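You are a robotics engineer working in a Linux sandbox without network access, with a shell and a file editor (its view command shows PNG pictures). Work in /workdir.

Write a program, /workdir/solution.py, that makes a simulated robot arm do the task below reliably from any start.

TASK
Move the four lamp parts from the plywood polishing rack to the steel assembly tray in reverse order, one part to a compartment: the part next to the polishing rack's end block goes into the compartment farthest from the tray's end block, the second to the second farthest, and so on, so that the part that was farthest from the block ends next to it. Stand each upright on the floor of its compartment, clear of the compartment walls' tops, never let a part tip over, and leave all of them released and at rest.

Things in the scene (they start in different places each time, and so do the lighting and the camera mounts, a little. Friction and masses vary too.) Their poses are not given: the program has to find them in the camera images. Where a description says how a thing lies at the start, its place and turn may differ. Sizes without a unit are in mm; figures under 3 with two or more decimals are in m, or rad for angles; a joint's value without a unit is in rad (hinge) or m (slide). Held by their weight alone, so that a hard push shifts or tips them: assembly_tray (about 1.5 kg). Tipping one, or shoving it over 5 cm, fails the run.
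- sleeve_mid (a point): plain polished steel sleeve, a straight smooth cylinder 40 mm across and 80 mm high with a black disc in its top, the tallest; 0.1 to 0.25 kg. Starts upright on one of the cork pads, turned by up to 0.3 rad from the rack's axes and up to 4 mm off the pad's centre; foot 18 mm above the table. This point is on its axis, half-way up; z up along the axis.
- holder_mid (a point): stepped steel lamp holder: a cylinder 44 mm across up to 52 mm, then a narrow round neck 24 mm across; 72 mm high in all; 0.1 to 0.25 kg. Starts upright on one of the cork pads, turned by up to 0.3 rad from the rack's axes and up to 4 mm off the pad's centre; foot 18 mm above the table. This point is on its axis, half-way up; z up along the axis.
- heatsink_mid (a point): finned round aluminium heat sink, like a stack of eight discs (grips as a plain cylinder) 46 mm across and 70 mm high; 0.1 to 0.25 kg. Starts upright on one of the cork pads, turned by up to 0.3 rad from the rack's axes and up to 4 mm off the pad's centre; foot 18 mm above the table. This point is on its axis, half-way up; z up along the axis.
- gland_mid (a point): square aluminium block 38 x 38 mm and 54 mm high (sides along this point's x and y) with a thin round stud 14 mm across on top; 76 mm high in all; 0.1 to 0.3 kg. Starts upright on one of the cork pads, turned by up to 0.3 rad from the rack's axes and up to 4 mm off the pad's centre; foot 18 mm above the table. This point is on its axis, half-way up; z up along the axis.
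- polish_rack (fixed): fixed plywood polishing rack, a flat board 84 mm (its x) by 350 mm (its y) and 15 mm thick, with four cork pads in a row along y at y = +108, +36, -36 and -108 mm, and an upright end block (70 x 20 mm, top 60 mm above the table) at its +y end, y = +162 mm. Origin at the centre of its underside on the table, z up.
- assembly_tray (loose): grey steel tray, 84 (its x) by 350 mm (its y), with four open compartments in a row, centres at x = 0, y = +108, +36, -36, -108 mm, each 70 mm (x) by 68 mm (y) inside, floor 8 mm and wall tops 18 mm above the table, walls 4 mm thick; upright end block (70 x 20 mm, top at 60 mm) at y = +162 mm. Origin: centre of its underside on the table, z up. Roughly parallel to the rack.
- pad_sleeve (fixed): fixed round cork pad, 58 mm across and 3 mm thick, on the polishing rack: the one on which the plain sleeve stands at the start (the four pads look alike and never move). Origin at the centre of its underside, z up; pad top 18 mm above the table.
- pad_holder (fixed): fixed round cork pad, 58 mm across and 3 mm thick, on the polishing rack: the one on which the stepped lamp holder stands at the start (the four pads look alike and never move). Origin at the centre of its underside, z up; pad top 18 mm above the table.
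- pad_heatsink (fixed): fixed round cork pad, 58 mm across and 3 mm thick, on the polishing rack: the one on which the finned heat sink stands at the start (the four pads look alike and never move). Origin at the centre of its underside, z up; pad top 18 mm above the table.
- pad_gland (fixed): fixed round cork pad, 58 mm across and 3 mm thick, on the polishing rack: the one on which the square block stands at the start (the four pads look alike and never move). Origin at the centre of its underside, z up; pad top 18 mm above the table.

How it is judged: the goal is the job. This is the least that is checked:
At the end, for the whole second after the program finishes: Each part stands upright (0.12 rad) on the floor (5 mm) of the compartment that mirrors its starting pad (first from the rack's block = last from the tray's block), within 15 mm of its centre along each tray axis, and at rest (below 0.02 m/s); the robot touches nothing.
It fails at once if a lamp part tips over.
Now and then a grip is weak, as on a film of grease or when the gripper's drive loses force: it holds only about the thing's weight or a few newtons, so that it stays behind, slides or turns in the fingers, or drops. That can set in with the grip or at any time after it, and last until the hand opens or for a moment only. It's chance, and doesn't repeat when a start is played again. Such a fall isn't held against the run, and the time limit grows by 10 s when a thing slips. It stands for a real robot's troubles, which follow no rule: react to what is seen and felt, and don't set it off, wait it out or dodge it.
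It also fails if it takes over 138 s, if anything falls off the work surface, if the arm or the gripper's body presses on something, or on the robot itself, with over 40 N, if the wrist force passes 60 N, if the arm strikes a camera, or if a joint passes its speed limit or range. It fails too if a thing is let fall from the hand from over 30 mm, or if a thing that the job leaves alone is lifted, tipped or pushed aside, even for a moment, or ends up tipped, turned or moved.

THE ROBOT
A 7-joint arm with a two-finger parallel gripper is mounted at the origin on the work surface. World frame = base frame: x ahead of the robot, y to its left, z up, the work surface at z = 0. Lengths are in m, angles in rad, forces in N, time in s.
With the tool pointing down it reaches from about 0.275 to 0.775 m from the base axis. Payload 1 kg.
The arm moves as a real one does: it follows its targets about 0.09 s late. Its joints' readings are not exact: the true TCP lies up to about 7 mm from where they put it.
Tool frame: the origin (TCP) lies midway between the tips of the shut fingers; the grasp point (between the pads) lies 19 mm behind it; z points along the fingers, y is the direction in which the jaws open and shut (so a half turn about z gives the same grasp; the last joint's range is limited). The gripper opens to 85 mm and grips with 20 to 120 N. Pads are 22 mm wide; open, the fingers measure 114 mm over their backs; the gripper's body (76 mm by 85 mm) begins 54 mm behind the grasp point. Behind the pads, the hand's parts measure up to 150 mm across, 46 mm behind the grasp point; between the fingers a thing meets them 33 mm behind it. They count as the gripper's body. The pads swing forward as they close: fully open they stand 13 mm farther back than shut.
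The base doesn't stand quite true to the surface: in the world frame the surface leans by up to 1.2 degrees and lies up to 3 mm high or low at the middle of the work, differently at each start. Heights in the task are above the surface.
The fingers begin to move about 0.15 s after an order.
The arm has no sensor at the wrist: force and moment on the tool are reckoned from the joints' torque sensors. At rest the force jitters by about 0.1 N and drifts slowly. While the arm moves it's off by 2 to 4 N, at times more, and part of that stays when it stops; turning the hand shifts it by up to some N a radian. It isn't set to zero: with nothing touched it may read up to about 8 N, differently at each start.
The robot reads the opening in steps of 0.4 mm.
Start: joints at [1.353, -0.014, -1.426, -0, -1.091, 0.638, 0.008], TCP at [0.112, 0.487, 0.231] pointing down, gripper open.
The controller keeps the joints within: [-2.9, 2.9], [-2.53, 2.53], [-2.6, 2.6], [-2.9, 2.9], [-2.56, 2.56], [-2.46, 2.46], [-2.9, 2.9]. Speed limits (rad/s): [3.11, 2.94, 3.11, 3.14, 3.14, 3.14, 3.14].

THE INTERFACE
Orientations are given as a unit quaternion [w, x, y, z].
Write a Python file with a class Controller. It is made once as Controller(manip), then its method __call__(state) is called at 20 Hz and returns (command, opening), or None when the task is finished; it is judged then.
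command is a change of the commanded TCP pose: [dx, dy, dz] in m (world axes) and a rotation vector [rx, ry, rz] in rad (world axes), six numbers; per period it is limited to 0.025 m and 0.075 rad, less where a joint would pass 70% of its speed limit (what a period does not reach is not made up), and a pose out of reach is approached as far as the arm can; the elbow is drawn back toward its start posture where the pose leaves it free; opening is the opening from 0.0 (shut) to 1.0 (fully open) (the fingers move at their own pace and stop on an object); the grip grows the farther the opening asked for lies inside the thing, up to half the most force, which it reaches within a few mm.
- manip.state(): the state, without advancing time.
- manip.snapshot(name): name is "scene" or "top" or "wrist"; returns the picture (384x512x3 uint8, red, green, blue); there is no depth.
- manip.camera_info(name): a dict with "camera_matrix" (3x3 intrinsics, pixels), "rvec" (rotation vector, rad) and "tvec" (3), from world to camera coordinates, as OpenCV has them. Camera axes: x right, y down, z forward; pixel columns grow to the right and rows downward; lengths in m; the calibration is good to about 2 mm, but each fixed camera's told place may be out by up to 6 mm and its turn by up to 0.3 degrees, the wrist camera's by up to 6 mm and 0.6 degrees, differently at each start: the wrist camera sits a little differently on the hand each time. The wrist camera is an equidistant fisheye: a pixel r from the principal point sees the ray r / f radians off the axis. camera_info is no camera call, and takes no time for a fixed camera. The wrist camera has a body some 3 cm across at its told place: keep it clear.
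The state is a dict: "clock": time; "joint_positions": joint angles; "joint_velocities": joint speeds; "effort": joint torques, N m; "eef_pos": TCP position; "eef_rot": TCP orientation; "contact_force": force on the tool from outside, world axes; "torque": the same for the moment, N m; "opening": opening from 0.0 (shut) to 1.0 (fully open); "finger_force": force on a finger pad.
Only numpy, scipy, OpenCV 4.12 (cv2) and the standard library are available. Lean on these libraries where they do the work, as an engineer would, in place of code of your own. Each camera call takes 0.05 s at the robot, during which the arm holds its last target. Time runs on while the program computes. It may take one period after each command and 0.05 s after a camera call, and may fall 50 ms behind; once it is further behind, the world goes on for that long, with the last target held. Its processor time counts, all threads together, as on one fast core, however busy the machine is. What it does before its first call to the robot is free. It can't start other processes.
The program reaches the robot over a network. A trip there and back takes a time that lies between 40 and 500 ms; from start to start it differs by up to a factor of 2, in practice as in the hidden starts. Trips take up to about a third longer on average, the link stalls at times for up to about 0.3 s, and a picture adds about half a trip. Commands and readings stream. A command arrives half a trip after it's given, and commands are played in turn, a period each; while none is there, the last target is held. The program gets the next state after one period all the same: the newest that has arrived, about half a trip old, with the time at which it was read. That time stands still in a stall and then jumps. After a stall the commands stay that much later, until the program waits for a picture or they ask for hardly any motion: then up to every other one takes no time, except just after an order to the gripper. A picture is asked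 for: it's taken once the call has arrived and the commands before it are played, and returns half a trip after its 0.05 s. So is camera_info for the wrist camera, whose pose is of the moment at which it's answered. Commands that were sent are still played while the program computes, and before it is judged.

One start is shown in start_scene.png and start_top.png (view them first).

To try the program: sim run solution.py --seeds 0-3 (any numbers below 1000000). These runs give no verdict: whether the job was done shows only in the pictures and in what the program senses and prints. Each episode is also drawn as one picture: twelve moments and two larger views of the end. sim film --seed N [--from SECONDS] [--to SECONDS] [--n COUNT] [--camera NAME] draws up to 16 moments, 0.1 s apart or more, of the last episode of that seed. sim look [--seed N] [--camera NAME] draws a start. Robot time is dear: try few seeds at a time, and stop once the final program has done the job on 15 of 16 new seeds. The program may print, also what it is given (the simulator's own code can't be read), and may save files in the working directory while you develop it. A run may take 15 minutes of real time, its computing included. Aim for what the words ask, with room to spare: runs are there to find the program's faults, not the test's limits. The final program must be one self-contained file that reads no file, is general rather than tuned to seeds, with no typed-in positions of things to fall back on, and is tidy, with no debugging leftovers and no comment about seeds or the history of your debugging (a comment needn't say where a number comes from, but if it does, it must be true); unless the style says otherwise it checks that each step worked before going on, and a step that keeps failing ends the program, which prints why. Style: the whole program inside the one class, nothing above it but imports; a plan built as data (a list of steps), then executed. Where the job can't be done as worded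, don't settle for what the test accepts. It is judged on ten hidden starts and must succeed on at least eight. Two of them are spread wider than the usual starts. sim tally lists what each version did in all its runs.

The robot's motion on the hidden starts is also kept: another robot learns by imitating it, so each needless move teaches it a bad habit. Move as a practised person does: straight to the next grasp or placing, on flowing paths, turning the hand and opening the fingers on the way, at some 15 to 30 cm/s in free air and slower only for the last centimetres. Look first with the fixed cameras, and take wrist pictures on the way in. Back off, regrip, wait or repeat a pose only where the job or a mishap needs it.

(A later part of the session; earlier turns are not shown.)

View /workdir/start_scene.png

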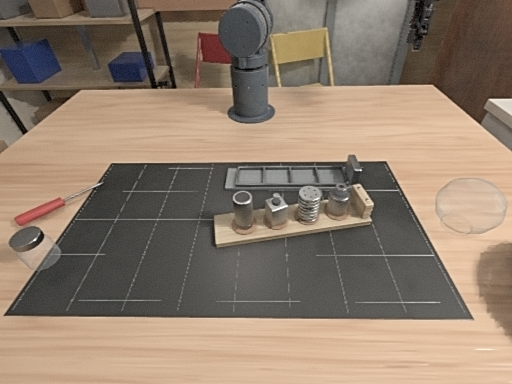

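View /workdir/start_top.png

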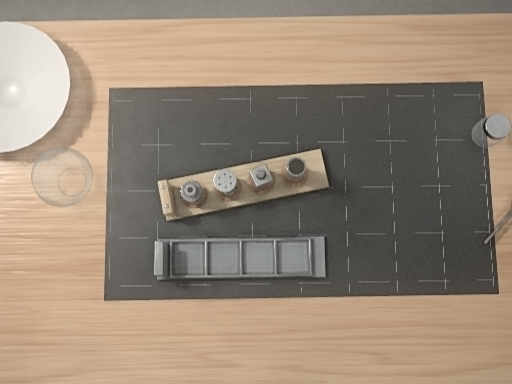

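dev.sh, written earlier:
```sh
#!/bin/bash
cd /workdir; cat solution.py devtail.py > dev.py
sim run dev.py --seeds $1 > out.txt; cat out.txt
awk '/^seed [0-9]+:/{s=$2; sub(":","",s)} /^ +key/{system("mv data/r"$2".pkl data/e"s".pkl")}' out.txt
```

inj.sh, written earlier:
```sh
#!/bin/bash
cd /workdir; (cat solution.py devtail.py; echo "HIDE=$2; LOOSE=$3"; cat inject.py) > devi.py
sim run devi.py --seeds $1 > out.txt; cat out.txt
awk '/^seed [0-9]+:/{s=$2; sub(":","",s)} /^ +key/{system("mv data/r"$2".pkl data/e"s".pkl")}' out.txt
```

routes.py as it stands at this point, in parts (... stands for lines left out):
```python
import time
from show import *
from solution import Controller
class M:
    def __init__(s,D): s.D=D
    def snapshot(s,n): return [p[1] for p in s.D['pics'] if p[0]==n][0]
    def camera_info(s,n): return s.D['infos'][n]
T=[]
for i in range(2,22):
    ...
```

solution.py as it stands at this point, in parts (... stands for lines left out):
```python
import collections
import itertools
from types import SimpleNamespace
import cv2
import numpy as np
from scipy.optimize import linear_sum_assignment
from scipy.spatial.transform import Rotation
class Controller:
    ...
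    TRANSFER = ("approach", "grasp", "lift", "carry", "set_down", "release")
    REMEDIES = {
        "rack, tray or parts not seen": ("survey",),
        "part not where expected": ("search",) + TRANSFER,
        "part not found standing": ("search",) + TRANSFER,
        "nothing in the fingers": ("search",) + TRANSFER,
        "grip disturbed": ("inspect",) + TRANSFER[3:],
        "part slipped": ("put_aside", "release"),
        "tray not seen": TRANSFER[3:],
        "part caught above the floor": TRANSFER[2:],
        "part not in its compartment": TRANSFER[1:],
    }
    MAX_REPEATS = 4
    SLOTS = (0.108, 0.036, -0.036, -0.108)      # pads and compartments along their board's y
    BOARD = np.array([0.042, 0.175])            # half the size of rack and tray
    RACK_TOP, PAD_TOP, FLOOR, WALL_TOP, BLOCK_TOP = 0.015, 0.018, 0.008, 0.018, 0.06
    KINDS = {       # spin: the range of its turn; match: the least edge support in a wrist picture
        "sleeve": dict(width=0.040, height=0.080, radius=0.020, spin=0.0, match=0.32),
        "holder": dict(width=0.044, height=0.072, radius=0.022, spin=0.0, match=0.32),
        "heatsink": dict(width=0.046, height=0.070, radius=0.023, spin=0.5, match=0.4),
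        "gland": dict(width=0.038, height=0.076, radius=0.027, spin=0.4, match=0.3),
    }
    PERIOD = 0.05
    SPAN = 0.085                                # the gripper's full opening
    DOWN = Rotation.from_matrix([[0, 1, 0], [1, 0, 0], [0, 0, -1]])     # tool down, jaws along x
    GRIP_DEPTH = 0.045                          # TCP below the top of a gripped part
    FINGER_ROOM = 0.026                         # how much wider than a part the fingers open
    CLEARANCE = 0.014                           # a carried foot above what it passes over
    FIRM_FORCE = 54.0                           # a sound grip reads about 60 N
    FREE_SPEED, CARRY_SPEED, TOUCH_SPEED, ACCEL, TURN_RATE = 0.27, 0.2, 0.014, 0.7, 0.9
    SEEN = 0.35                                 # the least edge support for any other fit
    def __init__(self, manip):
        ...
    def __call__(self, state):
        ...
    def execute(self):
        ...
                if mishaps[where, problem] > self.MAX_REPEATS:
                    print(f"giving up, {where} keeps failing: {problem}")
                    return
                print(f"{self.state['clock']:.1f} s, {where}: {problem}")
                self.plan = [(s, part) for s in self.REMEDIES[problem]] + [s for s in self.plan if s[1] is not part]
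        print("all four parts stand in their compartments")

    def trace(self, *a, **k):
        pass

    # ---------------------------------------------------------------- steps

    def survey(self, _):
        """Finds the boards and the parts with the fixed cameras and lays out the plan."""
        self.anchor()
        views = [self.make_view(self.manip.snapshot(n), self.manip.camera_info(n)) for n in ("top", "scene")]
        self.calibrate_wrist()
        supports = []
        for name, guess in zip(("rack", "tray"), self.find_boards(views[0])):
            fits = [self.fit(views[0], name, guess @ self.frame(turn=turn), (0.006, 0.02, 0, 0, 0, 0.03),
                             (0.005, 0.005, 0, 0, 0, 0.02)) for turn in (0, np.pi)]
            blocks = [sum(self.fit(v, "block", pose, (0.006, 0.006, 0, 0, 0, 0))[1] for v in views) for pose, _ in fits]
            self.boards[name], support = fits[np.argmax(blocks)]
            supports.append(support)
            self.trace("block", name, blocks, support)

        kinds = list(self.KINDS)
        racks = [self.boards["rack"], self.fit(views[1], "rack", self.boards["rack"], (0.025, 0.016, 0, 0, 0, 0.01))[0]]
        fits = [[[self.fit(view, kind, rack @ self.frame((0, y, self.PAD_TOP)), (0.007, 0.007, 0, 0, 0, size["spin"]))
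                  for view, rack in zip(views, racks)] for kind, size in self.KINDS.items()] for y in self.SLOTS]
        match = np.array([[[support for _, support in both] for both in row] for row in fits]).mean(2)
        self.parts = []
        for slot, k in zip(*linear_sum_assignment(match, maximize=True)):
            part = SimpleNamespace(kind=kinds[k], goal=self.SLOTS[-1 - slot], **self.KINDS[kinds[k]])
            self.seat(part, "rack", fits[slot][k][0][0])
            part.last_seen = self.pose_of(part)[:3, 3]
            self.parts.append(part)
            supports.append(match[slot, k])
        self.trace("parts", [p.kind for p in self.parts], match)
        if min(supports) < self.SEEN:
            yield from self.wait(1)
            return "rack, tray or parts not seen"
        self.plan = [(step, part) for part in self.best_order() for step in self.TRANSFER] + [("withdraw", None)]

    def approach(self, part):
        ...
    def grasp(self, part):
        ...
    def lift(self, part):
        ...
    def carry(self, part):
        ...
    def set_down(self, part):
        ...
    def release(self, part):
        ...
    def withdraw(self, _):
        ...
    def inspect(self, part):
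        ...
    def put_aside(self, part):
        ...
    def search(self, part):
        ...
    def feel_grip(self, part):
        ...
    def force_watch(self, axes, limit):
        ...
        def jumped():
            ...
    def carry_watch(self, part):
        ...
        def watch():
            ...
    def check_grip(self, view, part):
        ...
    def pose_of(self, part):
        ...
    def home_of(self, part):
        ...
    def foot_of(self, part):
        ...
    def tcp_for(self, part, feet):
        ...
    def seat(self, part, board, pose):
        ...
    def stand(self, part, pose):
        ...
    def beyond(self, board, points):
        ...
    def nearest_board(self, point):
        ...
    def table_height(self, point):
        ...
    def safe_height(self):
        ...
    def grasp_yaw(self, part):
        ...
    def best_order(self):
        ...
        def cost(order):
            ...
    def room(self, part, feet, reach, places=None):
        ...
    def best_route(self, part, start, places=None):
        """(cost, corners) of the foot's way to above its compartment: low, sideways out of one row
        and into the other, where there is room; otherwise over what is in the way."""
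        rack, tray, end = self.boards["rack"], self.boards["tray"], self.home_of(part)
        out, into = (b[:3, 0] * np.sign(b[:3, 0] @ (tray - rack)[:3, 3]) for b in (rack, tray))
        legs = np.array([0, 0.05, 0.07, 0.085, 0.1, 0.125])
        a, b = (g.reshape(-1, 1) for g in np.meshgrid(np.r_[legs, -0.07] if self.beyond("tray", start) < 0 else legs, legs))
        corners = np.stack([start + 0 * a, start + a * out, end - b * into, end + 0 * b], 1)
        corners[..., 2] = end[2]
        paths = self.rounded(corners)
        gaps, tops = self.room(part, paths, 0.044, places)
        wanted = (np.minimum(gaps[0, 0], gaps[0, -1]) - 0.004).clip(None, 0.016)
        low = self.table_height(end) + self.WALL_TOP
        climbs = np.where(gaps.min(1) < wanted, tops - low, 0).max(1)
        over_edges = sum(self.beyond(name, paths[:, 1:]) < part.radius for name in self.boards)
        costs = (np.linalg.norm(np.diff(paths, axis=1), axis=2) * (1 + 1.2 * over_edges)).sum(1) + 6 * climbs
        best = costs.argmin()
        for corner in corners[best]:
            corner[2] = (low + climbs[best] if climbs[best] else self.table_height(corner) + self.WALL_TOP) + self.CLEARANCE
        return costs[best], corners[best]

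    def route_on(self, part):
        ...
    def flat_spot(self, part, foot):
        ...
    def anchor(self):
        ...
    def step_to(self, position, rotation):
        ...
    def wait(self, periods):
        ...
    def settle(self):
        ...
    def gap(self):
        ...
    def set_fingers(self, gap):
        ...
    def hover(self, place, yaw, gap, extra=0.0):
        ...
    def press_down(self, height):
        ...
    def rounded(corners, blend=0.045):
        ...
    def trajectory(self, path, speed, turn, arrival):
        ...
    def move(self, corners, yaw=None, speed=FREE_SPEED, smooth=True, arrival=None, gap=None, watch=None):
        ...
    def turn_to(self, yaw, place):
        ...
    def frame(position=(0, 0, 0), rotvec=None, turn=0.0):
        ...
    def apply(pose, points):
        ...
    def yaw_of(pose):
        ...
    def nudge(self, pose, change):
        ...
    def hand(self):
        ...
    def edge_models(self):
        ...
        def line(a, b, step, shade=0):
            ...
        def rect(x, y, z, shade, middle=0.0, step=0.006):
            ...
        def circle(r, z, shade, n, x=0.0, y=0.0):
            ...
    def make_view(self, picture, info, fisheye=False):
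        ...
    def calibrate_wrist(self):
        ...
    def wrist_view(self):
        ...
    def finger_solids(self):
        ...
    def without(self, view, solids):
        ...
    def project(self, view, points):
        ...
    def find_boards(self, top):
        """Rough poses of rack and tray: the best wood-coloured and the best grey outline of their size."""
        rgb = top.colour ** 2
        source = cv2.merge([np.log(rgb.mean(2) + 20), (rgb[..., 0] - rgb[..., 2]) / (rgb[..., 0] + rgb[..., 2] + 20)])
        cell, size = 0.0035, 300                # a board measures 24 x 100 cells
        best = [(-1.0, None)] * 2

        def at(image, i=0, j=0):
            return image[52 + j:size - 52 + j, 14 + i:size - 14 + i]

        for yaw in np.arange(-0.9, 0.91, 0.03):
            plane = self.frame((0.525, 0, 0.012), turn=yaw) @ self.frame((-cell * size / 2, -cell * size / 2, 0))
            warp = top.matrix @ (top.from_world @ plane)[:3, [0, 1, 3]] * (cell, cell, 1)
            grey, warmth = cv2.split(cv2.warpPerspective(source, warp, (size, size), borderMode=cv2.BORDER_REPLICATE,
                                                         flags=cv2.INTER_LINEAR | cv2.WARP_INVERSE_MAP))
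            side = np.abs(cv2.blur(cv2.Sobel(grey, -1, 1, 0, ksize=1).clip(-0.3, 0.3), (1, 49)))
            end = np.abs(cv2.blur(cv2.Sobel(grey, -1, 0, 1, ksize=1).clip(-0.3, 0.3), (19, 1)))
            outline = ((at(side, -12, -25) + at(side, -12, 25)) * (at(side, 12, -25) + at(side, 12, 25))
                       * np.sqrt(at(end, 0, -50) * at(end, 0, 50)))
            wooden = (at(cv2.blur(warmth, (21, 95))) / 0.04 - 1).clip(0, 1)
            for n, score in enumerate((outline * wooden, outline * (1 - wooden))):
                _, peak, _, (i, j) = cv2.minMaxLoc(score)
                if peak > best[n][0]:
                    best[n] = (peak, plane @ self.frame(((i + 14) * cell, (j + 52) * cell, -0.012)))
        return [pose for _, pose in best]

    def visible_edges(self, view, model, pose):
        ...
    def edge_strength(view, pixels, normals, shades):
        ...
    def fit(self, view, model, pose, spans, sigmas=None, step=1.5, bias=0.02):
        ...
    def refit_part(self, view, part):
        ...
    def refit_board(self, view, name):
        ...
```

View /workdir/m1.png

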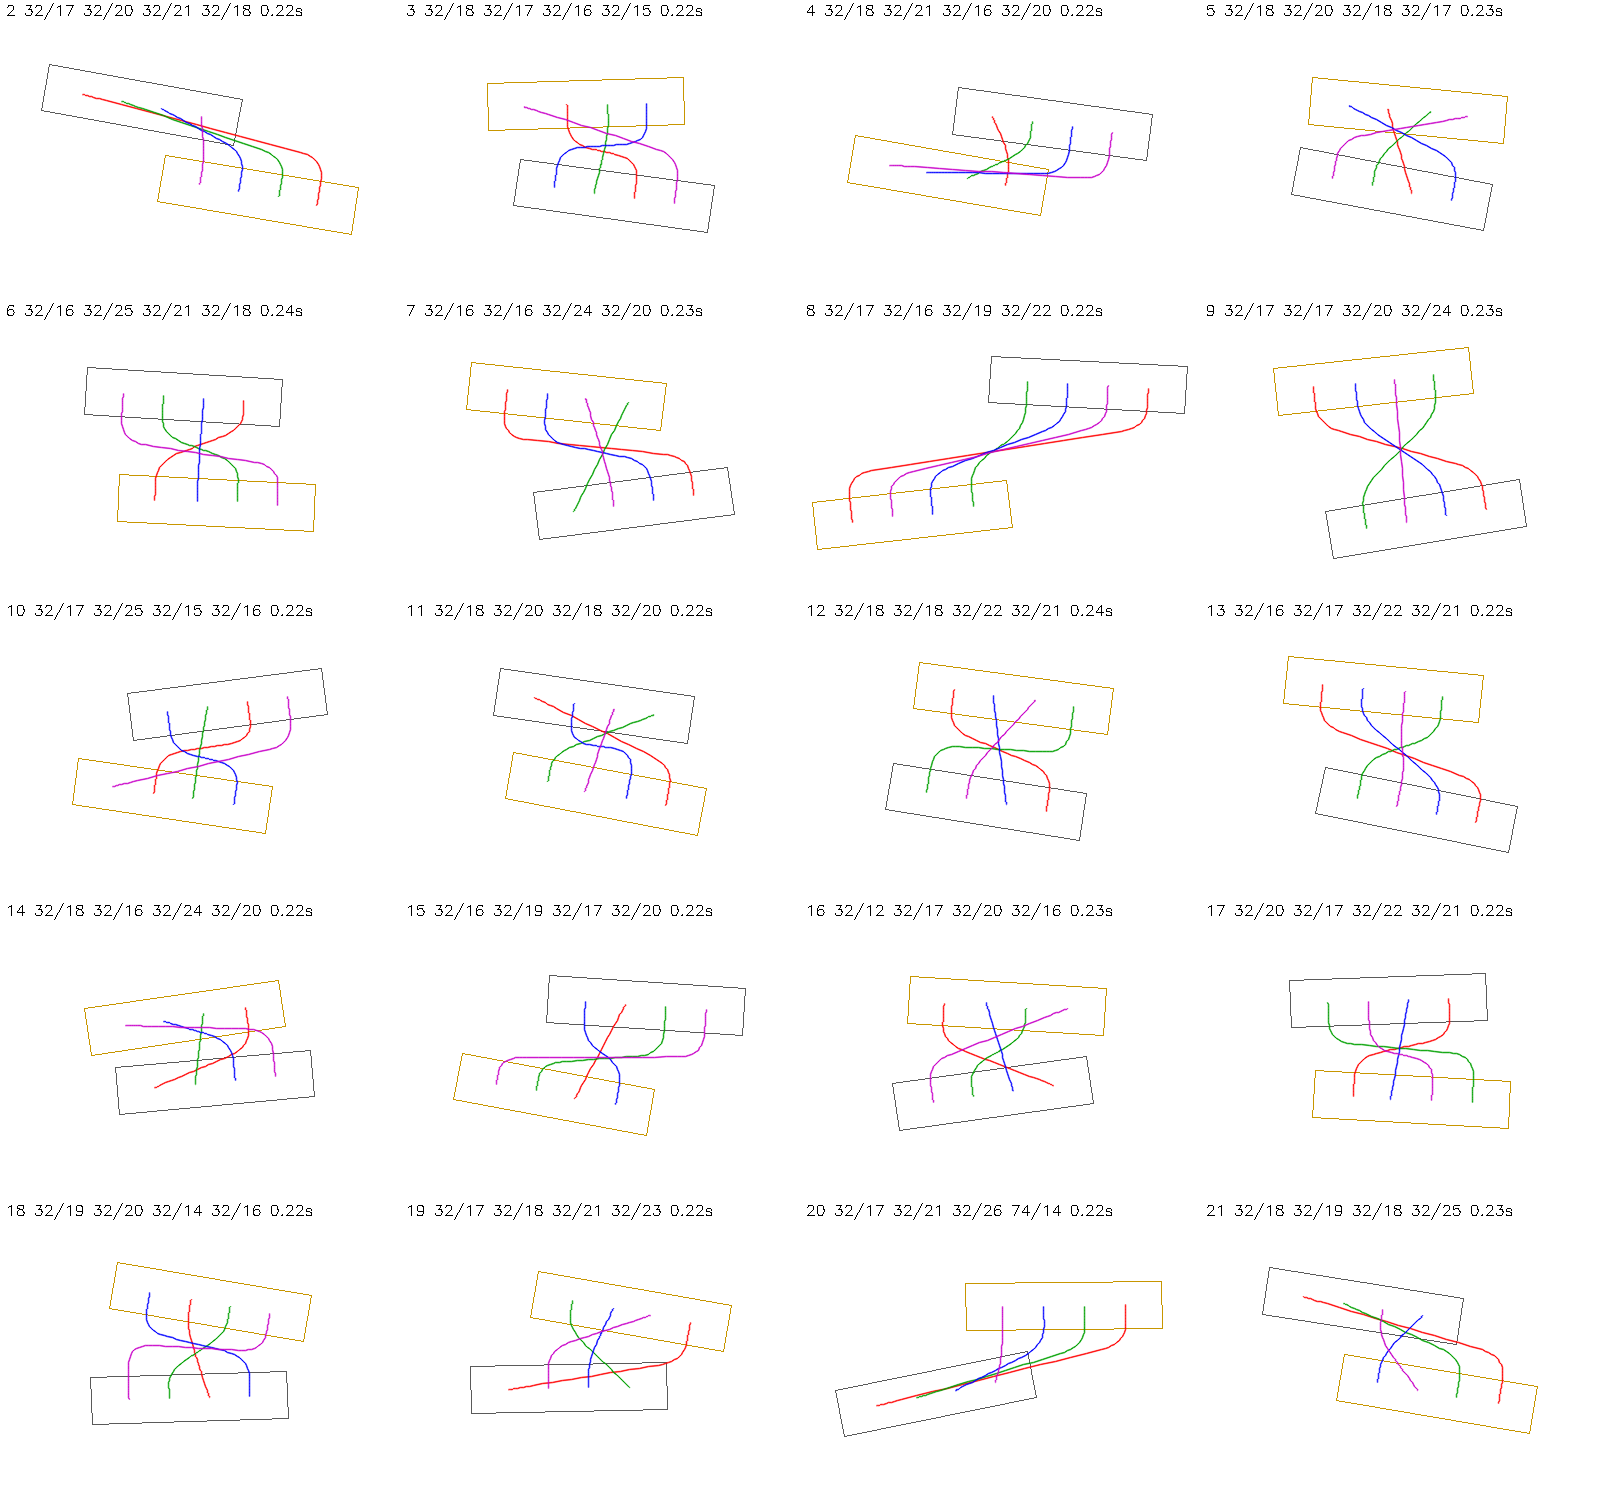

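```bash
cd /workdir; python3 - <<'E'
s=open('solution.py').read()
def rep(a,b,n=1):
    global s
    assert s.count(a)==n,a
    s=s.replace(a,b)
i=s.index("        wanted = ");j=s.index("        best = costs.argmin()")
s=s[:i]+'''        least = gaps.min(1)
        blocked = least < (np.minimum(gaps[0, 0], gaps[0, -1]) - 0.004).clip(None, 0.011)
        low = self.table_height(end) + self.WALL_TOP
        climbs = np.where(blocked, tops - low, 0).max(1)
        squeezes = np.where(blocked, 0, 0.018 - least).max(1).clip(0)
        over_boards = sum(self.beyond(name, paths[:, 1:]) < part.radius for name in self.boards)
        lengths = (np.linalg.norm(np.diff(paths, axis=1), axis=2) * (1 + 1.2 * over_boards)).sum(1)
        costs = lengths + 6 * climbs + 15 * squeezes
'''+s[j:]
open('solution.py','w').write(s)
E
OPENBLAS_NUM_THREADS=1 python3 routes.py; cp solution.py work.py; sed -i 's/cat solution.py/cat work.py/' dev.sh inj.sh; sed -i 's/from solution import/from work import/' routes.py off.py
cat > strip.py <<'E'
s=open('work.py').read().replace('''    def trace(self, *a, **k):
        pass

''','')
open('solution.py','w').write(''.join(l for l in s.splitlines(True) if not l.strip().startswith('self.trace(')))
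E
python3 strip.py; sed -n 1,480p solution.py; awk 'length>120' solution.py
```

View /workdir/m1.png

```text
import collections
import itertools
from types import SimpleNamespace

import cv2
import numpy as np
from scipy.optimize import linear_sum_assignment
from scipy.spatial.transform import Rotation


class Controller:
    """Moves four lamp parts from the polishing rack to the assembly tray in reverse order.

    Poses are 4 x 4 matrices (a part's is at its foot), found by fitting edge models to pictures:
    first the fixed cameras', then the wrist camera's, which cancels the arm's own position error.
    The plan is a list of (step, part). Each step is a generator of commands and returns what went
    wrong, if anything did; REMEDIES then gives the steps that replace the rest of that part's.
    """

    TRANSFER = ("approach", "grasp", "lift", "carry", "set_down", "release")
    REMEDIES = {
        "rack, tray or parts not seen": ("survey",),
        "part not where expected": ("search",) + TRANSFER,
        "part not found standing": ("search",) + TRANSFER,
        "nothing in the fingers": ("search",) + TRANSFER,
        "grip disturbed": ("inspect",) + TRANSFER[3:],
        "part slipped": ("put_aside", "release"),
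        "tray not seen": TRANSFER[3:],
        "part caught above the floor": TRANSFER[2:],
        "part not in its compartment": TRANSFER[1:],
    }
    MAX_REPEATS = 4

    SLOTS = (0.108, 0.036, -0.036, -0.108)      # pads and compartments along their board's y
    BOARD = np.array([0.042, 0.175])            # half the size of rack and tray
    RACK_TOP, PAD_TOP, FLOOR, WALL_TOP, BLOCK_TOP = 0.015, 0.018, 0.008, 0.018, 0.06
    KINDS = {       # spin: the range of its turn; match: the least edge support in a wrist picture
        "sleeve": dict(width=0.040, height=0.080, radius=0.020, spin=0.0, match=0.32),
        "holder": dict(width=0.044, height=0.072, radius=0.022, spin=0.0, match=0.32),
        "heatsink": dict(width=0.046, height=0.070, radius=0.023, spin=0.5, match=0.4),
        "gland": dict(width=0.038, height=0.076, radius=0.027, spin=0.4, match=0.3),
    }

    PERIOD = 0.05
    SPAN = 0.085                                # the gripper's full opening
    DOWN = Rotation.from_matrix([[0, 1, 0], [1, 0, 0], [0, 0, -1]])     # tool down, jaws along x
    GRIP_DEPTH = 0.045                          # TCP below the top of a gripped part
    FINGER_ROOM = 0.026                         # how much wider than a part the fingers open
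    CLEARANCE = 0.014                           # a carried foot above what it passes over
    FIRM_FORCE = 54.0                           # a sound grip reads about 60 N
    FREE_SPEED, CARRY_SPEED, TOUCH_SPEED, ACCEL, TURN_RATE = 0.27, 0.2, 0.014, 0.7, 0.9
    SEEN = 0.35                                 # the least edge support for any other fit

    def __init__(self, manip):
        self.manip = manip
        self.models = self.edge_models()
        self.boards, self.parts = {}, []
        self.state = None
        self.position, self.rotation, self.opening = None, None, 1.0    # as commanded
        self.free_force = 0.0                   # the upward force that is read with nothing touched
        self.wrist_info, self.camera_from_hand = None, None
        self.plan = [("survey", None)]
        self.commands = self.execute()

    def __call__(self, state):
        self.state = state
        command = next(self.commands, None)
        return None if command is None else (command, self.opening)

    def execute(self):
        mishaps = collections.Counter()
        while self.plan:
            step, part = self.plan.pop(0)
            problem = yield from getattr(self, step)(part)
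            if problem:
                where = f"{step} {part.kind}" if part else step
                mishaps[where, problem] += 1
                if mishaps[where, problem] > self.MAX_REPEATS:
                    print(f"giving up, {where} keeps failing: {problem}")
                    return
                print(f"{self.state['clock']:.1f} s, {where}: {problem}")
                self.plan = [(s, part) for s in self.REMEDIES[problem]] + [s for s in self.plan if s[1] is not part]
        print("all four parts stand in their compartments")

    # ---------------------------------------------------------------- steps

    def survey(self, _):
        """Finds the boards and the parts with the fixed cameras and lays out the plan."""
        self.anchor()
        views = [self.make_view(self.manip.snapshot(n), self.manip.camera_info(n)) for n in ("top", "scene")]
        self.calibrate_wrist()
        supports = []
        for name, guess in zip(("rack", "tray"), self.find_boards(views[0])):
            fits = [self.fit(views[0], name, guess @ self.frame(turn=turn), (0.006, 0.02, 0, 0, 0, 0.03),
                             (0.005, 0.005, 0, 0, 0, 0.02)) for turn in (0, np.pi)]
            blocks = [sum(self.fit(v, "block", pose, (0.006, 0.006, 0, 0, 0, 0))[1] for v in views) for pose, _ in fits]
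            self.boards[name], support = fits[np.argmax(blocks)]
            supports.append(support)

        kinds = list(self.KINDS)
        racks = [self.boards["rack"], self.fit(views[1], "rack", self.boards["rack"], (0.025, 0.016, 0, 0, 0, 0.01))[0]]
        fits = [[[self.fit(view, kind, rack @ self.frame((0, y, self.PAD_TOP)), (0.007, 0.007, 0, 0, 0, size["spin"]))
                  for view, rack in zip(views, racks)] for kind, size in self.KINDS.items()] for y in self.SLOTS]
        match = np.array([[[support for _, support in both] for both in row] for row in fits]).mean(2)
        self.parts = []
        for slot, k in zip(*linear_sum_assignment(match, maximize=True)):
            part = SimpleNamespace(kind=kinds[k], goal=self.SLOTS[-1 - slot], **self.KINDS[kinds[k]])
            self.seat(part, "rack", fits[slot][k][0][0])
            part.last_seen = self.pose_of(part)[:3, 3]
            self.parts.append(part)
            supports.append(match[slot, k])
        if min(supports) < self.SEEN:
            yield from self.wait(1)
            return "rack, tray or parts not seen"
        self.plan = [(step, part) for part in self.best_order() for step in self.TRANSFER] + [("withdraw", None)]

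    def approach(self, part):
        """Goes over the part, turning and opening on the way, and measures it from there."""
        yield from self.hover(self.pose_of(part)[:3, 3], self.grasp_yaw(part), part.width + self.FINGER_ROOM)
        view = self.wrist_view()
        self.refit_board(view, part.board)
        if not self.refit_part(view, part):
            return "part not where expected"

    def grasp(self, part):
        goal = self.apply(self.pose_of(part), (0, 0, part.height - self.GRIP_DEPTH))
        over = np.r_[goal[:2], max(self.position[2] - 0.012, goal[2])]
        yield from self.move([over, goal], self.grasp_yaw(part), arrival=0.05)
        yield from self.set_fingers(part.width - 0.012)
        if abs(self.gap() - part.width) > 0.005:
            return "nothing in the fingers"
        part.grip = np.linalg.inv(self.hand()) @ self.pose_of(part)
        part.grip[1, 3] = 0                     # the jaws centre the part
        part.slide = 0.0

    def lift(self, part):
        """Raises the part to its carrying height and sees that it has come along."""
        raised = self.best_route(part, self.foot_of(part))[1][0]
        problem = yield from self.move([self.tcp_for(part, raised)], watch=lambda: self.feel_grip(part))
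        if problem:
            return problem
        yield from self.wait(1)
        return self.check_grip(self.wrist_view(), part)

    def carry(self, part):
        """Takes the part to the tray's side, where both the tray and the grip are looked at."""
        path = self.rounded(self.route_on(part))
        outside = self.beyond("tray", path) > part.radius + 0.008
        far = np.linalg.norm(path - path[-1], axis=1) > 0.12
        path = path[:np.flatnonzero(outside | far).max(initial=0) + 1]
        if np.linalg.norm(path[-1] - path[0]) > 0.015:
            problem = yield from self.move(self.tcp_for(part, path), self.yaw_of(self.boards["tray"]),
                                           self.CARRY_SPEED, smooth=False, watch=self.carry_watch(part))
            if problem:
                return problem
        yield from self.settle()
        view = self.wrist_view()
        tray_seen = self.refit_board(view, "tray")
        return self.check_grip(view, part) or (None if tray_seen else "tray not seen")

    def set_down(self, part):
        """Swings the part into its compartment and lowers it until the floor is felt."""
        foot, home = self.foot_of(part), self.home_of(part)
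        inside = np.linalg.norm((foot - home)[:2]) < 0.005
        corners = [np.r_[home[:2], foot[2]]] if inside else list(self.route_on(part))
        problem = yield from self.move(
            self.tcp_for(part, corners + [home + (0, 0, 0.002)]), self.yaw_of(self.boards["tray"]),
            self.CARRY_SPEED, arrival=0.025, watch=self.carry_watch(part))
        if problem:
            return problem
        touched = yield from self.press_down(self.position[2] - 0.011)
        if touched and self.pose_of(part)[2, 3] - home[2] > 0.005:
            return "part caught above the floor"

    def release(self, part):
        """Lets go and sees where the part stands."""
        pose = self.pose_of(part)
        yield from self.set_fingers(part.width + self.FINGER_ROOM)
        self.stand(part, pose)
        view = self.wrist_view()
        if not self.refit_part(view, part):
            return "part not where expected"
        offset = self.pose_of(part)[:3, 3] - self.home_of(part)
        if np.abs(offset @ self.boards["tray"][:3, :2]).max() > 0.011:
            return "part not in its compartment"

    def withdraw(self, _):
        yield from self.move([np.r_[self.position[:2], self.safe_height()]])
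        yield from self.settle()

    def inspect(self, part):
        """Comes to rest and sees whether the part is still held as it was."""
        yield from self.settle()
        return self.check_grip(self.wrist_view(), part)

    def put_aside(self, part):
        """Stands a badly held part on the nearest flat place, to be gripped afresh."""
        foot = self.foot_of(part)
        spot = self.flat_spot(part, foot)
        if np.linalg.norm((spot - foot)[:2]) > 0.003:
            skim = self.table_height(foot) + self.WALL_TOP + 0.003
            if foot[2] - skim < 2 * self.CLEARANCE:         # a deeper hold keeps it upright over an edge
                if (yield from self.press_down(self.position[2] - (foot[2] - skim))):
                    yield from self.move([self.position + (0, 0, 0.004)])
            yield from self.move([np.r_[self.tcp_for(part, spot)[:2], self.position[2]]], speed=0.06,
                                 watch=self.force_watch([0, 1], 12.0))
        yield from self.press_down(self.tcp_for(part, spot)[2])

    def search(self, part):
        """Rises and looks round the place where the part was missed; if it is not there, the next
        search is farther back towards where it was last seen."""
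        last = self.pose_of(part)
        yield from self.set_fingers(self.SPAN)
        self.stand(part, last)
        yield from self.hover(last[:3, 3], self.yaw_of(self.boards[part.board]), self.SPAN, 0.02)
        view = self.wrist_view()
        self.refit_board(view, part.board)
        view = self.without(view, self.finger_solids())
        others = [self.pose_of(p)[:3, 3] for p in self.parts if p is not part]
        found = []
        for shift in itertools.product(np.arange(-3, 4) * 0.028, repeat=2):
            self.stand(part, self.nudge(last, np.r_[shift, 0, 0, 0, 0]))
            pose, support = self.fit(view, part.kind, self.pose_of(part), (0.014, 0.014, 0, 0, 0, 1.5 * part.spin), step=2.5)
            if min(np.linalg.norm((pose[:3, 3] - other)[:2]) for other in others) > 0.035:
                found.append((pose, support))
        pose, support = max(found, key=lambda fit: fit[1])
        if support < part.match + 0.04:         # the best of many places has to match better
            back = part.last_seen - last[:3, 3]
            self.stand(part, self.nudge(last, np.r_[back * min(1, 0.1 / (np.linalg.norm(back) + 1e-9)), 0, 0, 0]))
            return "part not found standing"
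        self.stand(part, pose)

    # ---------------------------------------------------------------- checks on the grip

    def feel_grip(self, part):
        if self.gap() < part.width - 0.005:
            return "nothing in the fingers"
        if self.state["finger_force"] < self.FIRM_FORCE:
            return "grip disturbed"

    def force_watch(self, axes, limit):
        """A test for a force that has changed by more than the limit within half a second."""
        recent = collections.deque([self.state["contact_force"]], 10)

        def jumped():
            recent.append(self.state["contact_force"])
            return np.linalg.norm((recent[-1] - np.median(recent, axis=0))[axes]) > limit
        return jumped

    def carry_watch(self, part):
        """A test for a knock, or for any change in the grip, which is very steady while it holds."""
        knocked, steady = self.force_watch([0, 1, 2], 9.0), self.state["finger_force"]

        def watch():
            disturbed = knocked() or abs(self.state["finger_force"] - steady) > 1.5
            return self.feel_grip(part) or ("grip disturbed" if disturbed else None)
        return watch

    def check_grip(self, view, part):
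        """Measures how far the part has slid down the fingers; a little is allowed for."""
        felt = self.feel_grip(part)
        if felt:
            return "part slipped" if felt == "grip disturbed" else felt
        in_hand = SimpleNamespace(**{**vars(view), "from_world": self.camera_from_hand})
        grip, support = self.fit(in_hand, part.kind, self.nudge(part.grip, np.array([0, 0, 0.014, 0, 0, 0])),
                                 (0, 0.002, 0.02, 0, 0, part.spin / 4), (0.0003, 0.002, 0.02, 0, 0, part.spin / 4), bias=0)
        slide = grip[2, 3] - part.grip[2, 3]
        if support < part.match or abs(part.slide + slide) > 0.006:
            return "part slipped"
        slide = max(slide, -0.002 - part.slide)
        part.grip[2, 3] += slide
        part.slide += slide
        part.last_seen = self.pose_of(part)[:3, 3]

    # ---------------------------------------------------------------- where things are

    def pose_of(self, part):
        return self.boards[part.board] @ part.seat if part.grip is None else self.hand() @ part.grip

    def home_of(self, part):
        return self.apply(self.boards["tray"], (0, part.goal, self.FLOOR))

    def foot_of(self, part):
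        """Where the held part's foot is, going by the commanded pose."""
        return self.position + self.rotation.apply(part.grip[:3, 3])

    def tcp_for(self, part, feet):
        """Where the TCP is when the held part's foot is at the given place or places."""
        return np.array(feet) - self.rotation.apply(part.grip[:3, 3])

    def seat(self, part, board, pose):
        part.grip, part.board, part.seat = None, board, np.linalg.inv(self.boards[board]) @ pose

    def stand(self, part, pose):
        """Takes the part to stand upright on whatever lies under the pose."""
        board = self.nearest_board(pose[:3, 3])
        local = np.linalg.inv(self.boards[board]) @ pose
        level = {"rack": self.PAD_TOP, "tray": self.FLOOR}[board] if self.beyond(board, pose[:3, 3]) < 0 else 0.0
        self.seat(part, board, self.boards[board] @ self.frame((*local[:2, 3], level), turn=self.yaw_of(local)))

    def beyond(self, board, points):
        """How far points lie outside a board's outline, seen from above; negative inside."""
        local = self.apply(np.linalg.inv(self.boards[board]), points)[..., :2]
        return (np.abs(local) - self.BOARD).max(-1)

    def nearest_board(self, point):
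        return min(self.boards, key=lambda name: self.beyond(name, point))

    def table_height(self, point):
        board = self.boards[self.nearest_board(point)]
        return point[2] - (point - board[:3, 3]) @ board[:3, 2]

    def safe_height(self):
        """The TCP's height at which the empty hand passes over everything."""
        return max(self.apply(b, (0, y, 0.115))[2] for b in self.boards.values() for y in self.SLOTS)

    def grasp_yaw(self, part):
        """Jaws across the row, and square on to the block's faces."""
        yaw = self.yaw_of(self.boards[part.board])
        if part.kind == "gland":
            yaw += (self.yaw_of(part.seat) + np.pi / 4) % (np.pi / 2) - np.pi / 4
        return yaw

    # ---------------------------------------------------------------- routes

    def best_order(self):
        """The order of the parts that makes the shortest and lowest way."""
        feet = [self.pose_of(p)[:3, 3] for p in self.parts]
        homes = [self.home_of(p) for p in self.parts]
        carries = {}

        def cost(order):
            total, at = 0.0, self.position
            for n, i in enumerate(order):
                done = frozenset(order[:n])
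                if (i, done) not in carries:
                    places = [homes[j] if j in done else feet[j] for j in range(len(feet))]
                    carries[i, done] = self.best_route(self.parts[i], feet[i], places)[0]
                total += np.linalg.norm((feet[i] - at)[:2]) + carries[i, done]
                at = homes[i]
            return total

        return [self.parts[i] for i in min(itertools.permutations(range(len(feet))), key=cost)]

    def room(self, part, feet, reach, places=None):
        """The side gaps between the hand, which reaches so far along its jaws to either side of each
        given foot, and the other parts (at their places) and end blocks; and the heights of their tops."""
        places = places or [self.pose_of(p)[:3, 3] for p in self.parts]
        posts = [(*at[:2], at[2] + p.height, p.radius) for p, at in zip(self.parts, places) if p is not part]
        posts = np.array(posts + [(*top, 0.012) for board in self.boards.values() for top in
                                  self.apply(board, [(x, 0.162, self.BLOCK_TOP) for x in (-0.027, 0, 0.027)])])
        axes = self.frame(turn=np.mean([self.yaw_of(board) for board in self.boards.values()]))[:2, :2]
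        offsets = (feet[..., :2] @ axes)[..., None, :] - posts[:, :2] @ axes
        gaps = np.hypot((np.abs(offsets[..., 0]) - reach + 0.024).clip(0), offsets[..., 1]) - posts[:, 3] - 0.024
        return gaps, posts[:, 2]

    def best_route(self, part, start, places=None):
        """(cost, corners) of the foot's way to above its compartment: low, sideways out of one row
        and into the other, where there is room; otherwise over what is in the way."""
        rack, tray, end = self.boards["rack"], self.boards["tray"], self.home_of(part)
        out, into = (b[:3, 0] * np.sign(b[:3, 0] @ (tray - rack)[:3, 3]) for b in (rack, tray))
        legs = np.array([0, 0.05, 0.07, 0.085, 0.1, 0.125])
        a, b = (g.reshape(-1, 1) for g in np.meshgrid(np.r_[legs, -0.07] if self.beyond("tray", start) < 0 else legs, legs))
        corners = np.stack([start + 0 * a, start + a * out, end - b * into, end + 0 * b], 1)
        corners[..., 2] = end[2]
        paths = self.rounded(corners)
        gaps, tops = self.room(part, paths, 0.044, places)
        least = gaps.min(1)
        blocked = least < (np.minimum(gaps[0, 0], gaps[0, -1]) - 0.004).clip(None, 0.011)
        low = self.table_height(end) + self.WALL_TOP
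        climbs = np.where(blocked, tops - low, 0).max(1)
        squeezes = np.where(blocked, 0, 0.018 - least).max(1).clip(0)
        over_boards = sum(self.beyond(name, paths[:, 1:]) < part.radius for name in self.boards)
        lengths = (np.linalg.norm(np.diff(paths, axis=1), axis=2) * (1 + 1.2 * over_boards)).sum(1)
        costs = lengths + 6 * climbs + 15 * squeezes
        best = costs.argmin()
        for corner in corners[best]:
            corner[2] = (low + climbs[best] if climbs[best] else self.table_height(corner) + self.WALL_TOP) + self.CLEARANCE
        return costs[best], corners[best]

    def route_on(self, part):
        """The corners of the held part's way from where it is, rising first if it is too low."""
        foot = self.foot_of(part)
        corners = self.best_route(part, foot)[1]
        ahead = corners[np.linalg.norm((corners - foot)[:, :2], axis=1) > 1e-4]
        return np.vstack([foot, corners if corners[0, 2] > foot[2] + 0.004 or not len(ahead) else ahead])

    def flat_spot(self, part, foot):
        """The nearest place where the part can stand: on a pad, in a compartment or on the table."""
        spots, costs = [], []
        for name, level in (("rack", self.PAD_TOP), ("tray", self.FLOOR)):
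            for y in self.SLOTS:
                spots.append(self.apply(self.boards[name], (0, y, level)))
                costs.append(-0.025 if (name, y) == ("tray", part.goal) else 0.0)
        board = self.boards[self.nearest_board(foot)]
        under = self.apply(np.linalg.inv(board), foot) * (1, 1, 0)
        table = self.apply(board, under + [(x, y, 0) for x, y in itertools.product(np.arange(-16, 17) * 0.005, repeat=2)])
        table = table[np.minimum(self.beyond("rack", table), self.beyond("tray", table)) > part.radius + 0.002]
        spots = np.vstack([spots, table])
        costs = np.r_[costs, np.zeros(len(table))] + np.linalg.norm((spots - foot)[:, :2], axis=1)
        return spots[(costs + (self.room(part, spots, 0.07)[0].min(1) < 0.004)).argmin()]

    # ---------------------------------------------------------------- motion

    def anchor(self):
        """Takes the measured pose as the commanded one."""
        self.position = self.hand()[:3, 3]
        self.rotation = Rotation.from_matrix(self.hand()[:3, :3])

    def step_to(self, position, rotation):
        command = np.r_[position - self.position, (rotation * self.rotation.inv()).as_rotvec()]
        self.position, self.rotation = np.array(position), rotation
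        return command

    def wait(self, periods):
        for _ in range(periods):
            yield np.zeros(6)

    def settle(self):
        """Waits for the arm to catch up; if it has stopped short, goes on from where it is."""
        began = self.state["clock"]
        while self.state["clock"] - began < 0.8:
            yield np.zeros(6)
            if np.linalg.norm(self.state["eef_pos"] - self.position) < 0.004:
                return
        self.anchor()

    def gap(self):
        return self.state["opening"] * self.SPAN

    def set_fingers(self, gap):
        """Orders a gap and waits until the fingers have reached it or come to rest on something."""
        self.opening = gap / self.SPAN
        began, pressing = self.state["clock"], 0
        closing = gap < self.gap()
        while abs(self.gap() - gap) > 0.003 and pressing < 2 and self.state["clock"] - began < 1.0:
            yield np.zeros(6)
            pressing += closing and self.state["finger_force"] > 30

    def hover(self, place, yaw, gap, extra=0.0):
        """Takes the empty hand up out of a row, across, and to rest above the place."""
        over = np.r_[place[:2], self.safe_height() + extra]
        corners = [over]
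        if self.position[2] < over[2] - 0.005:
            far = np.linalg.norm((over - self.position)[:2]) > 0.05
            corners.insert(0, np.r_[self.position[:2], over[2] + 0.01 * far])
        yield from self.move(corners, yaw, gap=gap, arrival=0.06)
        yield from self.settle()
        self.free_force = self.state["contact_force"][2]

    def press_down(self, height):
        """Lowers the TCP slowly to the height or until something is touched, and says which. The
        command never gets far ahead of the arm, which bounds the force however late the readings are."""
        jumped = self.force_watch([2], 7.0)
        for _ in range(200):
            if jumped() or self.state["contact_force"][2] - self.free_force > 12.0:
                yield self.step_to(np.r_[self.position[:2], self.state["eef_pos"][2]], self.rotation)
                return True
            if self.position[2] <= height:
                break
            ahead = self.state["eef_pos"][2] - self.position[2] > 0.004
            yield self.step_to(self.position - (0, 0, 0 if ahead else self.TOUCH_SPEED * self.PERIOD), self.rotation)
        return False

    @staticmethod
    def rounded(corners, blend=0.045):
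        """Points along one or many polylines, with the corners rounded off."""
        legs = np.diff(corners, axis=-2)
        cuts = legs * np.minimum(0.5, blend / (np.linalg.norm(legs, axis=-1, keepdims=True) + 1e-9))
        u = np.linspace(0, 1, 14)[:, None]
        pieces, at = [], corners[..., :1, :]
        for i in range(1, legs.shape[-2]):
            curve = corners[..., i, None, :] - (1 - u) ** 2 * cuts[..., i - 1, None, :] + u ** 2 * cuts[..., i, None, :]
            pieces += [at + u * (curve[..., :1, :] - at), curve]
            at = curve[..., -1:, :]
        return np.concatenate(pieces + [at + u * (corners[..., -1:, :] - at)], axis=-2)

    def trajectory(self, path, speed, turn, arrival):
        """Positions along the path, one a period, and the shares of the way that they lie at.
        With an arrival speed, the last centimetres slow down gently to it."""
            pose, support = self.fit(view, part.kind, self.pose_of(part), (0.014, 0.014, 0, 0, 0, 1.5 * part.spin), step=2.5)
                                 (0, 0.002, 0.02, 0, 0, part.spin / 4), (0.0003, 0.002, 0.02, 0, 0, part.spin / 4), bias=0)
        a, b = (g.reshape(-1, 1) for g in np.meshgrid(np.r_[legs, -0.07] if self.beyond("tray", start) < 0 else legs, legs))
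            corner[2] = (low + climbs[best] if climbs[best] else self.table_height(corner) + self.WALL_TOP) + self.CLEARANCE
        table = self.apply(board, under + [(x, y, 0) for x, y in itertools.product(np.arange(-16, 17) * 0.005, repeat=2)])
        return self.frame(self.state["eef_pos"], Rotation.from_quat(self.state["eef_rot"], scalar_first=True).as_rotvec())
            "heatsink": [circle(0.023, 0.07, 0, 32)] + [circle(0.0018, 0.07, -1, 6, 0.013 * np.cos(a), 0.013 * np.sin(a))
        return [self.apply(self.hand(), np.array(solid) * (1, side, 1)) for solid in (finger, links) for side in (-1, 1)]
```

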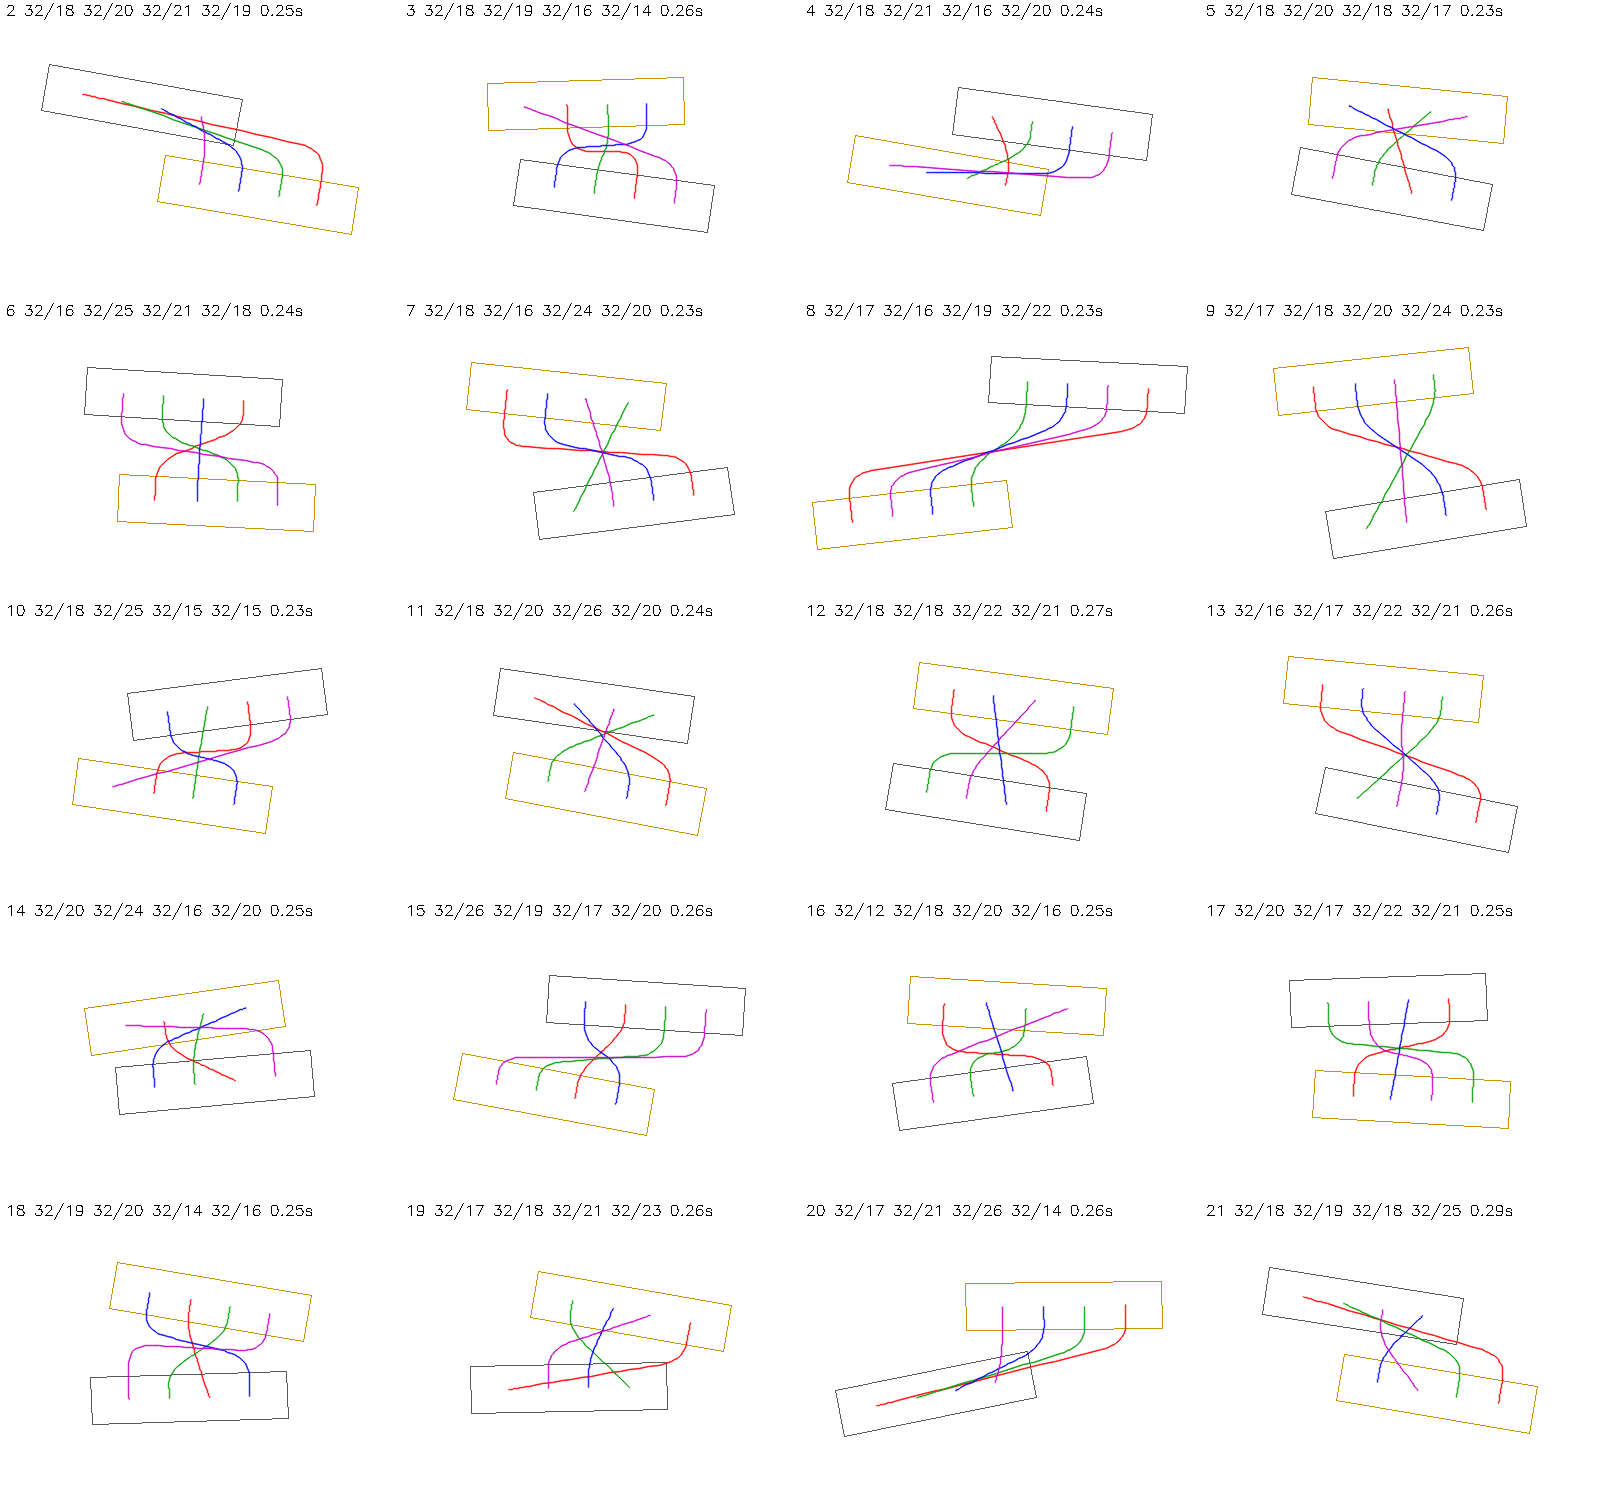

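```bash
cd /workdir; python3 - <<'E'
s=open('work.py').read()
def rep(a,b,n=1):
    global s
    assert s.count(a)==n,a
    s=s.replace(a,b)
rep("self.position[2] - 0.011)","self.position[2] - 0.0085)")
rep("GRIP_DEPTH = 0.045","GRIP_DEPTH = 0.044")
rep('''            pose, support = self.fit(view, part.kind, self.pose_of(part), (0.014, 0.014, 0, 0, 0, 1.5 * part.spin), step=2.5)''','''            pose, support = self.fit(view, part.kind, self.pose_of(part),
                                     (0.014, 0.014, 0, 0, 0, 1.5 * part.spin), step=2.5)''')
rep('''        grip, support = self.fit(in_hand, part.kind, self.nudge(part.grip, np.array([0, 0, 0.014, 0, 0, 0])),
                                 (0, 0.002, 0.02, 0, 0, part.spin / 4), (0.0003, 0.002, 0.02, 0, 0, part.spin / 4), bias=0)''','''        spans = (0, 0.002, 0.02, 0, 0, part.spin / 4)       # round a slide of 14 mm: from -6 to 34 mm
        grip, support = self.fit(in_hand, part.kind, self.frame((0, 0, 0.014)) @ part.grip,
                                 spans, (0.0003,) + spans[1:], bias=0)''')
rep('''        a, b = (g.reshape(-1, 1) for g in np.meshgrid(np.r_[legs, -0.07] if self.beyond("tray", start) < 0 else legs, legs))''','''        exits = np.r_[legs, -0.07] if self.beyond("tray", start) < 0 else legs
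        a, b = (g.reshape(-1, 1) for g in np.meshgrid(exits, legs))''')
rep('''            corner[2] = (low + climbs[best] if climbs[best] else self.table_height(corner) + self.WALL_TOP) + self.CLEARANCE''','''            below = low + climbs[best] if climbs[best] else self.table_height(corner) + self.WALL_TOP
            corner[2] = below + self.CLEARANCE''')
rep('''        table = self.apply(board, under + [(x, y, 0) for x, y in itertools.product(np.arange(-16, 17) * 0.005, repeat=2)])''','''        shifts = np.arange(-16, 17) * 0.005
        table = self.apply(board, under + list(itertools.product(shifts, shifts, [0])))''')
rep('''        return self.frame(self.state["eef_pos"], Rotation.from_quat(self.state["eef_rot"], scalar_first=True).as_rotvec())''','''        """The measured pose of the TCP."""
        rotation = Rotation.from_quat(self.state["eef_rot"], scalar_first=True)
        return self.frame(self.state["eef_pos"], rotation.as_rotvec())''')
rep('''[circle(0.023, 0.07, 0, 32)] + [circle(0.0018, 0.07, -1, 6, 0.013 * np.cos(a), 0.013 * np.sin(a))
                                                        for a in np.arange(6) * np.pi / 3],''','''[circle(0.023, 0.07, 0, 32)]
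                        + [circle(0.0018, 0.07, -1, 6, x, y) for x, y in circle(0.013, 0, 0, 6)[:, :2]],''')
rep('''        return [self.apply(self.hand(), np.array(solid) * (1, side, 1)) for solid in (finger, links) for side in (-1, 1)]''','''        return [self.apply(self.hand(), np.array(solid) * (1, side, 1))
                for solid in (finger, links) for side in (-1, 1)]''')
rep('''of their size."""
        rgb''','''of their size
        anywhere within the arm's reach."""
        rgb''')
rep('''    def grasp(self, part):
''','''    def grasp(self, part):
        """Goes down round the part and grips it; part.grip is then its pose in the hand."""
''')
rep('''    def withdraw(self, _):
''','''    def withdraw(self, _):
        """Raises the hand clear of the last part."""
''')
rep('''    def seat(self, part, board, pose):
''','''    def seat(self, part, board, pose):
        """Keeps a standing part's pose relative to a board, so that it follows the board's refits."""
''')
open('work.py','w').write(s)
E
python3 strip.py; awk 'length>120' solution.py; grep -n trace solution.py; ./inj.sh 20-22 0 0.0002
```

```text
seed 20: ran (39.41 s, 0.89 s of it while the program computed)
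  peaks (forces smoothed over 0.04 s; joint_speed as a share of its limit): {'wrist_N': 30.75, 'joint_speed': 0.24}
  printed:
    key 65754
       [inject 7.8 gland dur 99.0 hide False to go 0.309]
    8.0 s, carry gland: grip disturbed
    8.3 s, inspect gland: part slipped
    11.4 s, release gland: part not in its compartment
       [inject 21.3 holder dur 99.0 hide False to go 0.221]
    21.5 s, carry holder: grip disturbed
    21.7 s, inspect holder: part slipped
    24.6 s, release holder: part not in its compartment
       [inject 33.8 sleeve dur 0.15 hide False to go 0.111]
    34.0 s, set_down sleeve: grip disturbed
    34.3 s, inspect sleeve: nothing in the fingers
    35.8 s, search sleeve: part not found standing
    36.8 s, search sleeve: part not found standing
    37.2 s, search sleeve: part not found standing
    37.6 s, search sleeve: part not found standing
    giving up, search sleeve keeps failing: part not found standing
seed 21: ran (51.69 s, 0.28 s of it while the program computed)
  peaks (forces smoothed over 0.04 s; joint_speed as a share of its limit): {'wrist_N': 33.25, 'joint_speed': 0.28}
  printed:
    key 79077
       [inject 7.5 gland dur 99.0 hide False to go 0.224]
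    7.7 s, carry gland: grip disturbed
    8.0 s, inspect gland: part slipped
    11.1 s, release gland: part not in its compartment
       [inject 19.7 holder dur 99.0 hide False to go 0.191]
    19.9 s, carry holder: grip disturbed
    20.1 s, inspect holder: part slipped
    23.5 s, release holder: part not in its compartment
       [inject 31.8 sleeve dur 0.3 hide False to go 0.099]
    32.0 s, carry sleeve: part slipped
    34.2 s, release sleeve: part not in its compartment
    41.2 s, lift heatsink: grip disturbed
    41.5 s, inspect heatsink: part slipped
    43.2 s, release heatsink: part not in its compartment
       [inject 45.1 heatsink dur 99.0 hide False to go 0.093]
    45.3 s, carry heatsink: part slipped
    all four parts stand in their compartments
seed 22: ran (38.51 s, 0.28 s of it while the program computed)
  peaks (forces smoothed over 0.04 s; joint_speed as a share of its limit): {'wrist_N': 31.29, 'joint_speed': 0.27}
  printed:
    key 10554
       [inject 4.8 holder dur 0.15 hide False to go 0.273]
    5.0 s, lift holder: grip disturbed
       [inject 14.6 sleeve dur 99.0 hide False to go 0.023]
    14.8 s, set_down sleeve: grip disturbed
    15.1 s, inspect sleeve: part slipped
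       [inject 20.0 heatsink dur 99.0 hide False to go 0.138]
    20.3 s, carry heatsink: grip disturbed
    20.5 s, inspect heatsink: part slipped
    23.4 s, release heatsink: part not in its compartment
       [inject 33.6 gland dur 99.0 hide False to go 0.069]
    33.8 s, set_down gland: grip disturbed
    34.0 s, inspect gland: part slipped
    all four parts stand in their compartments
seed 20 drawn, picture: /workdir/pics/film_44_20.png
seed 21 drawn, picture: /workdir/pics/film_44_21.png
seed 22 drawn, picture: /workdir/pics/film_44_22.png
3 run
```

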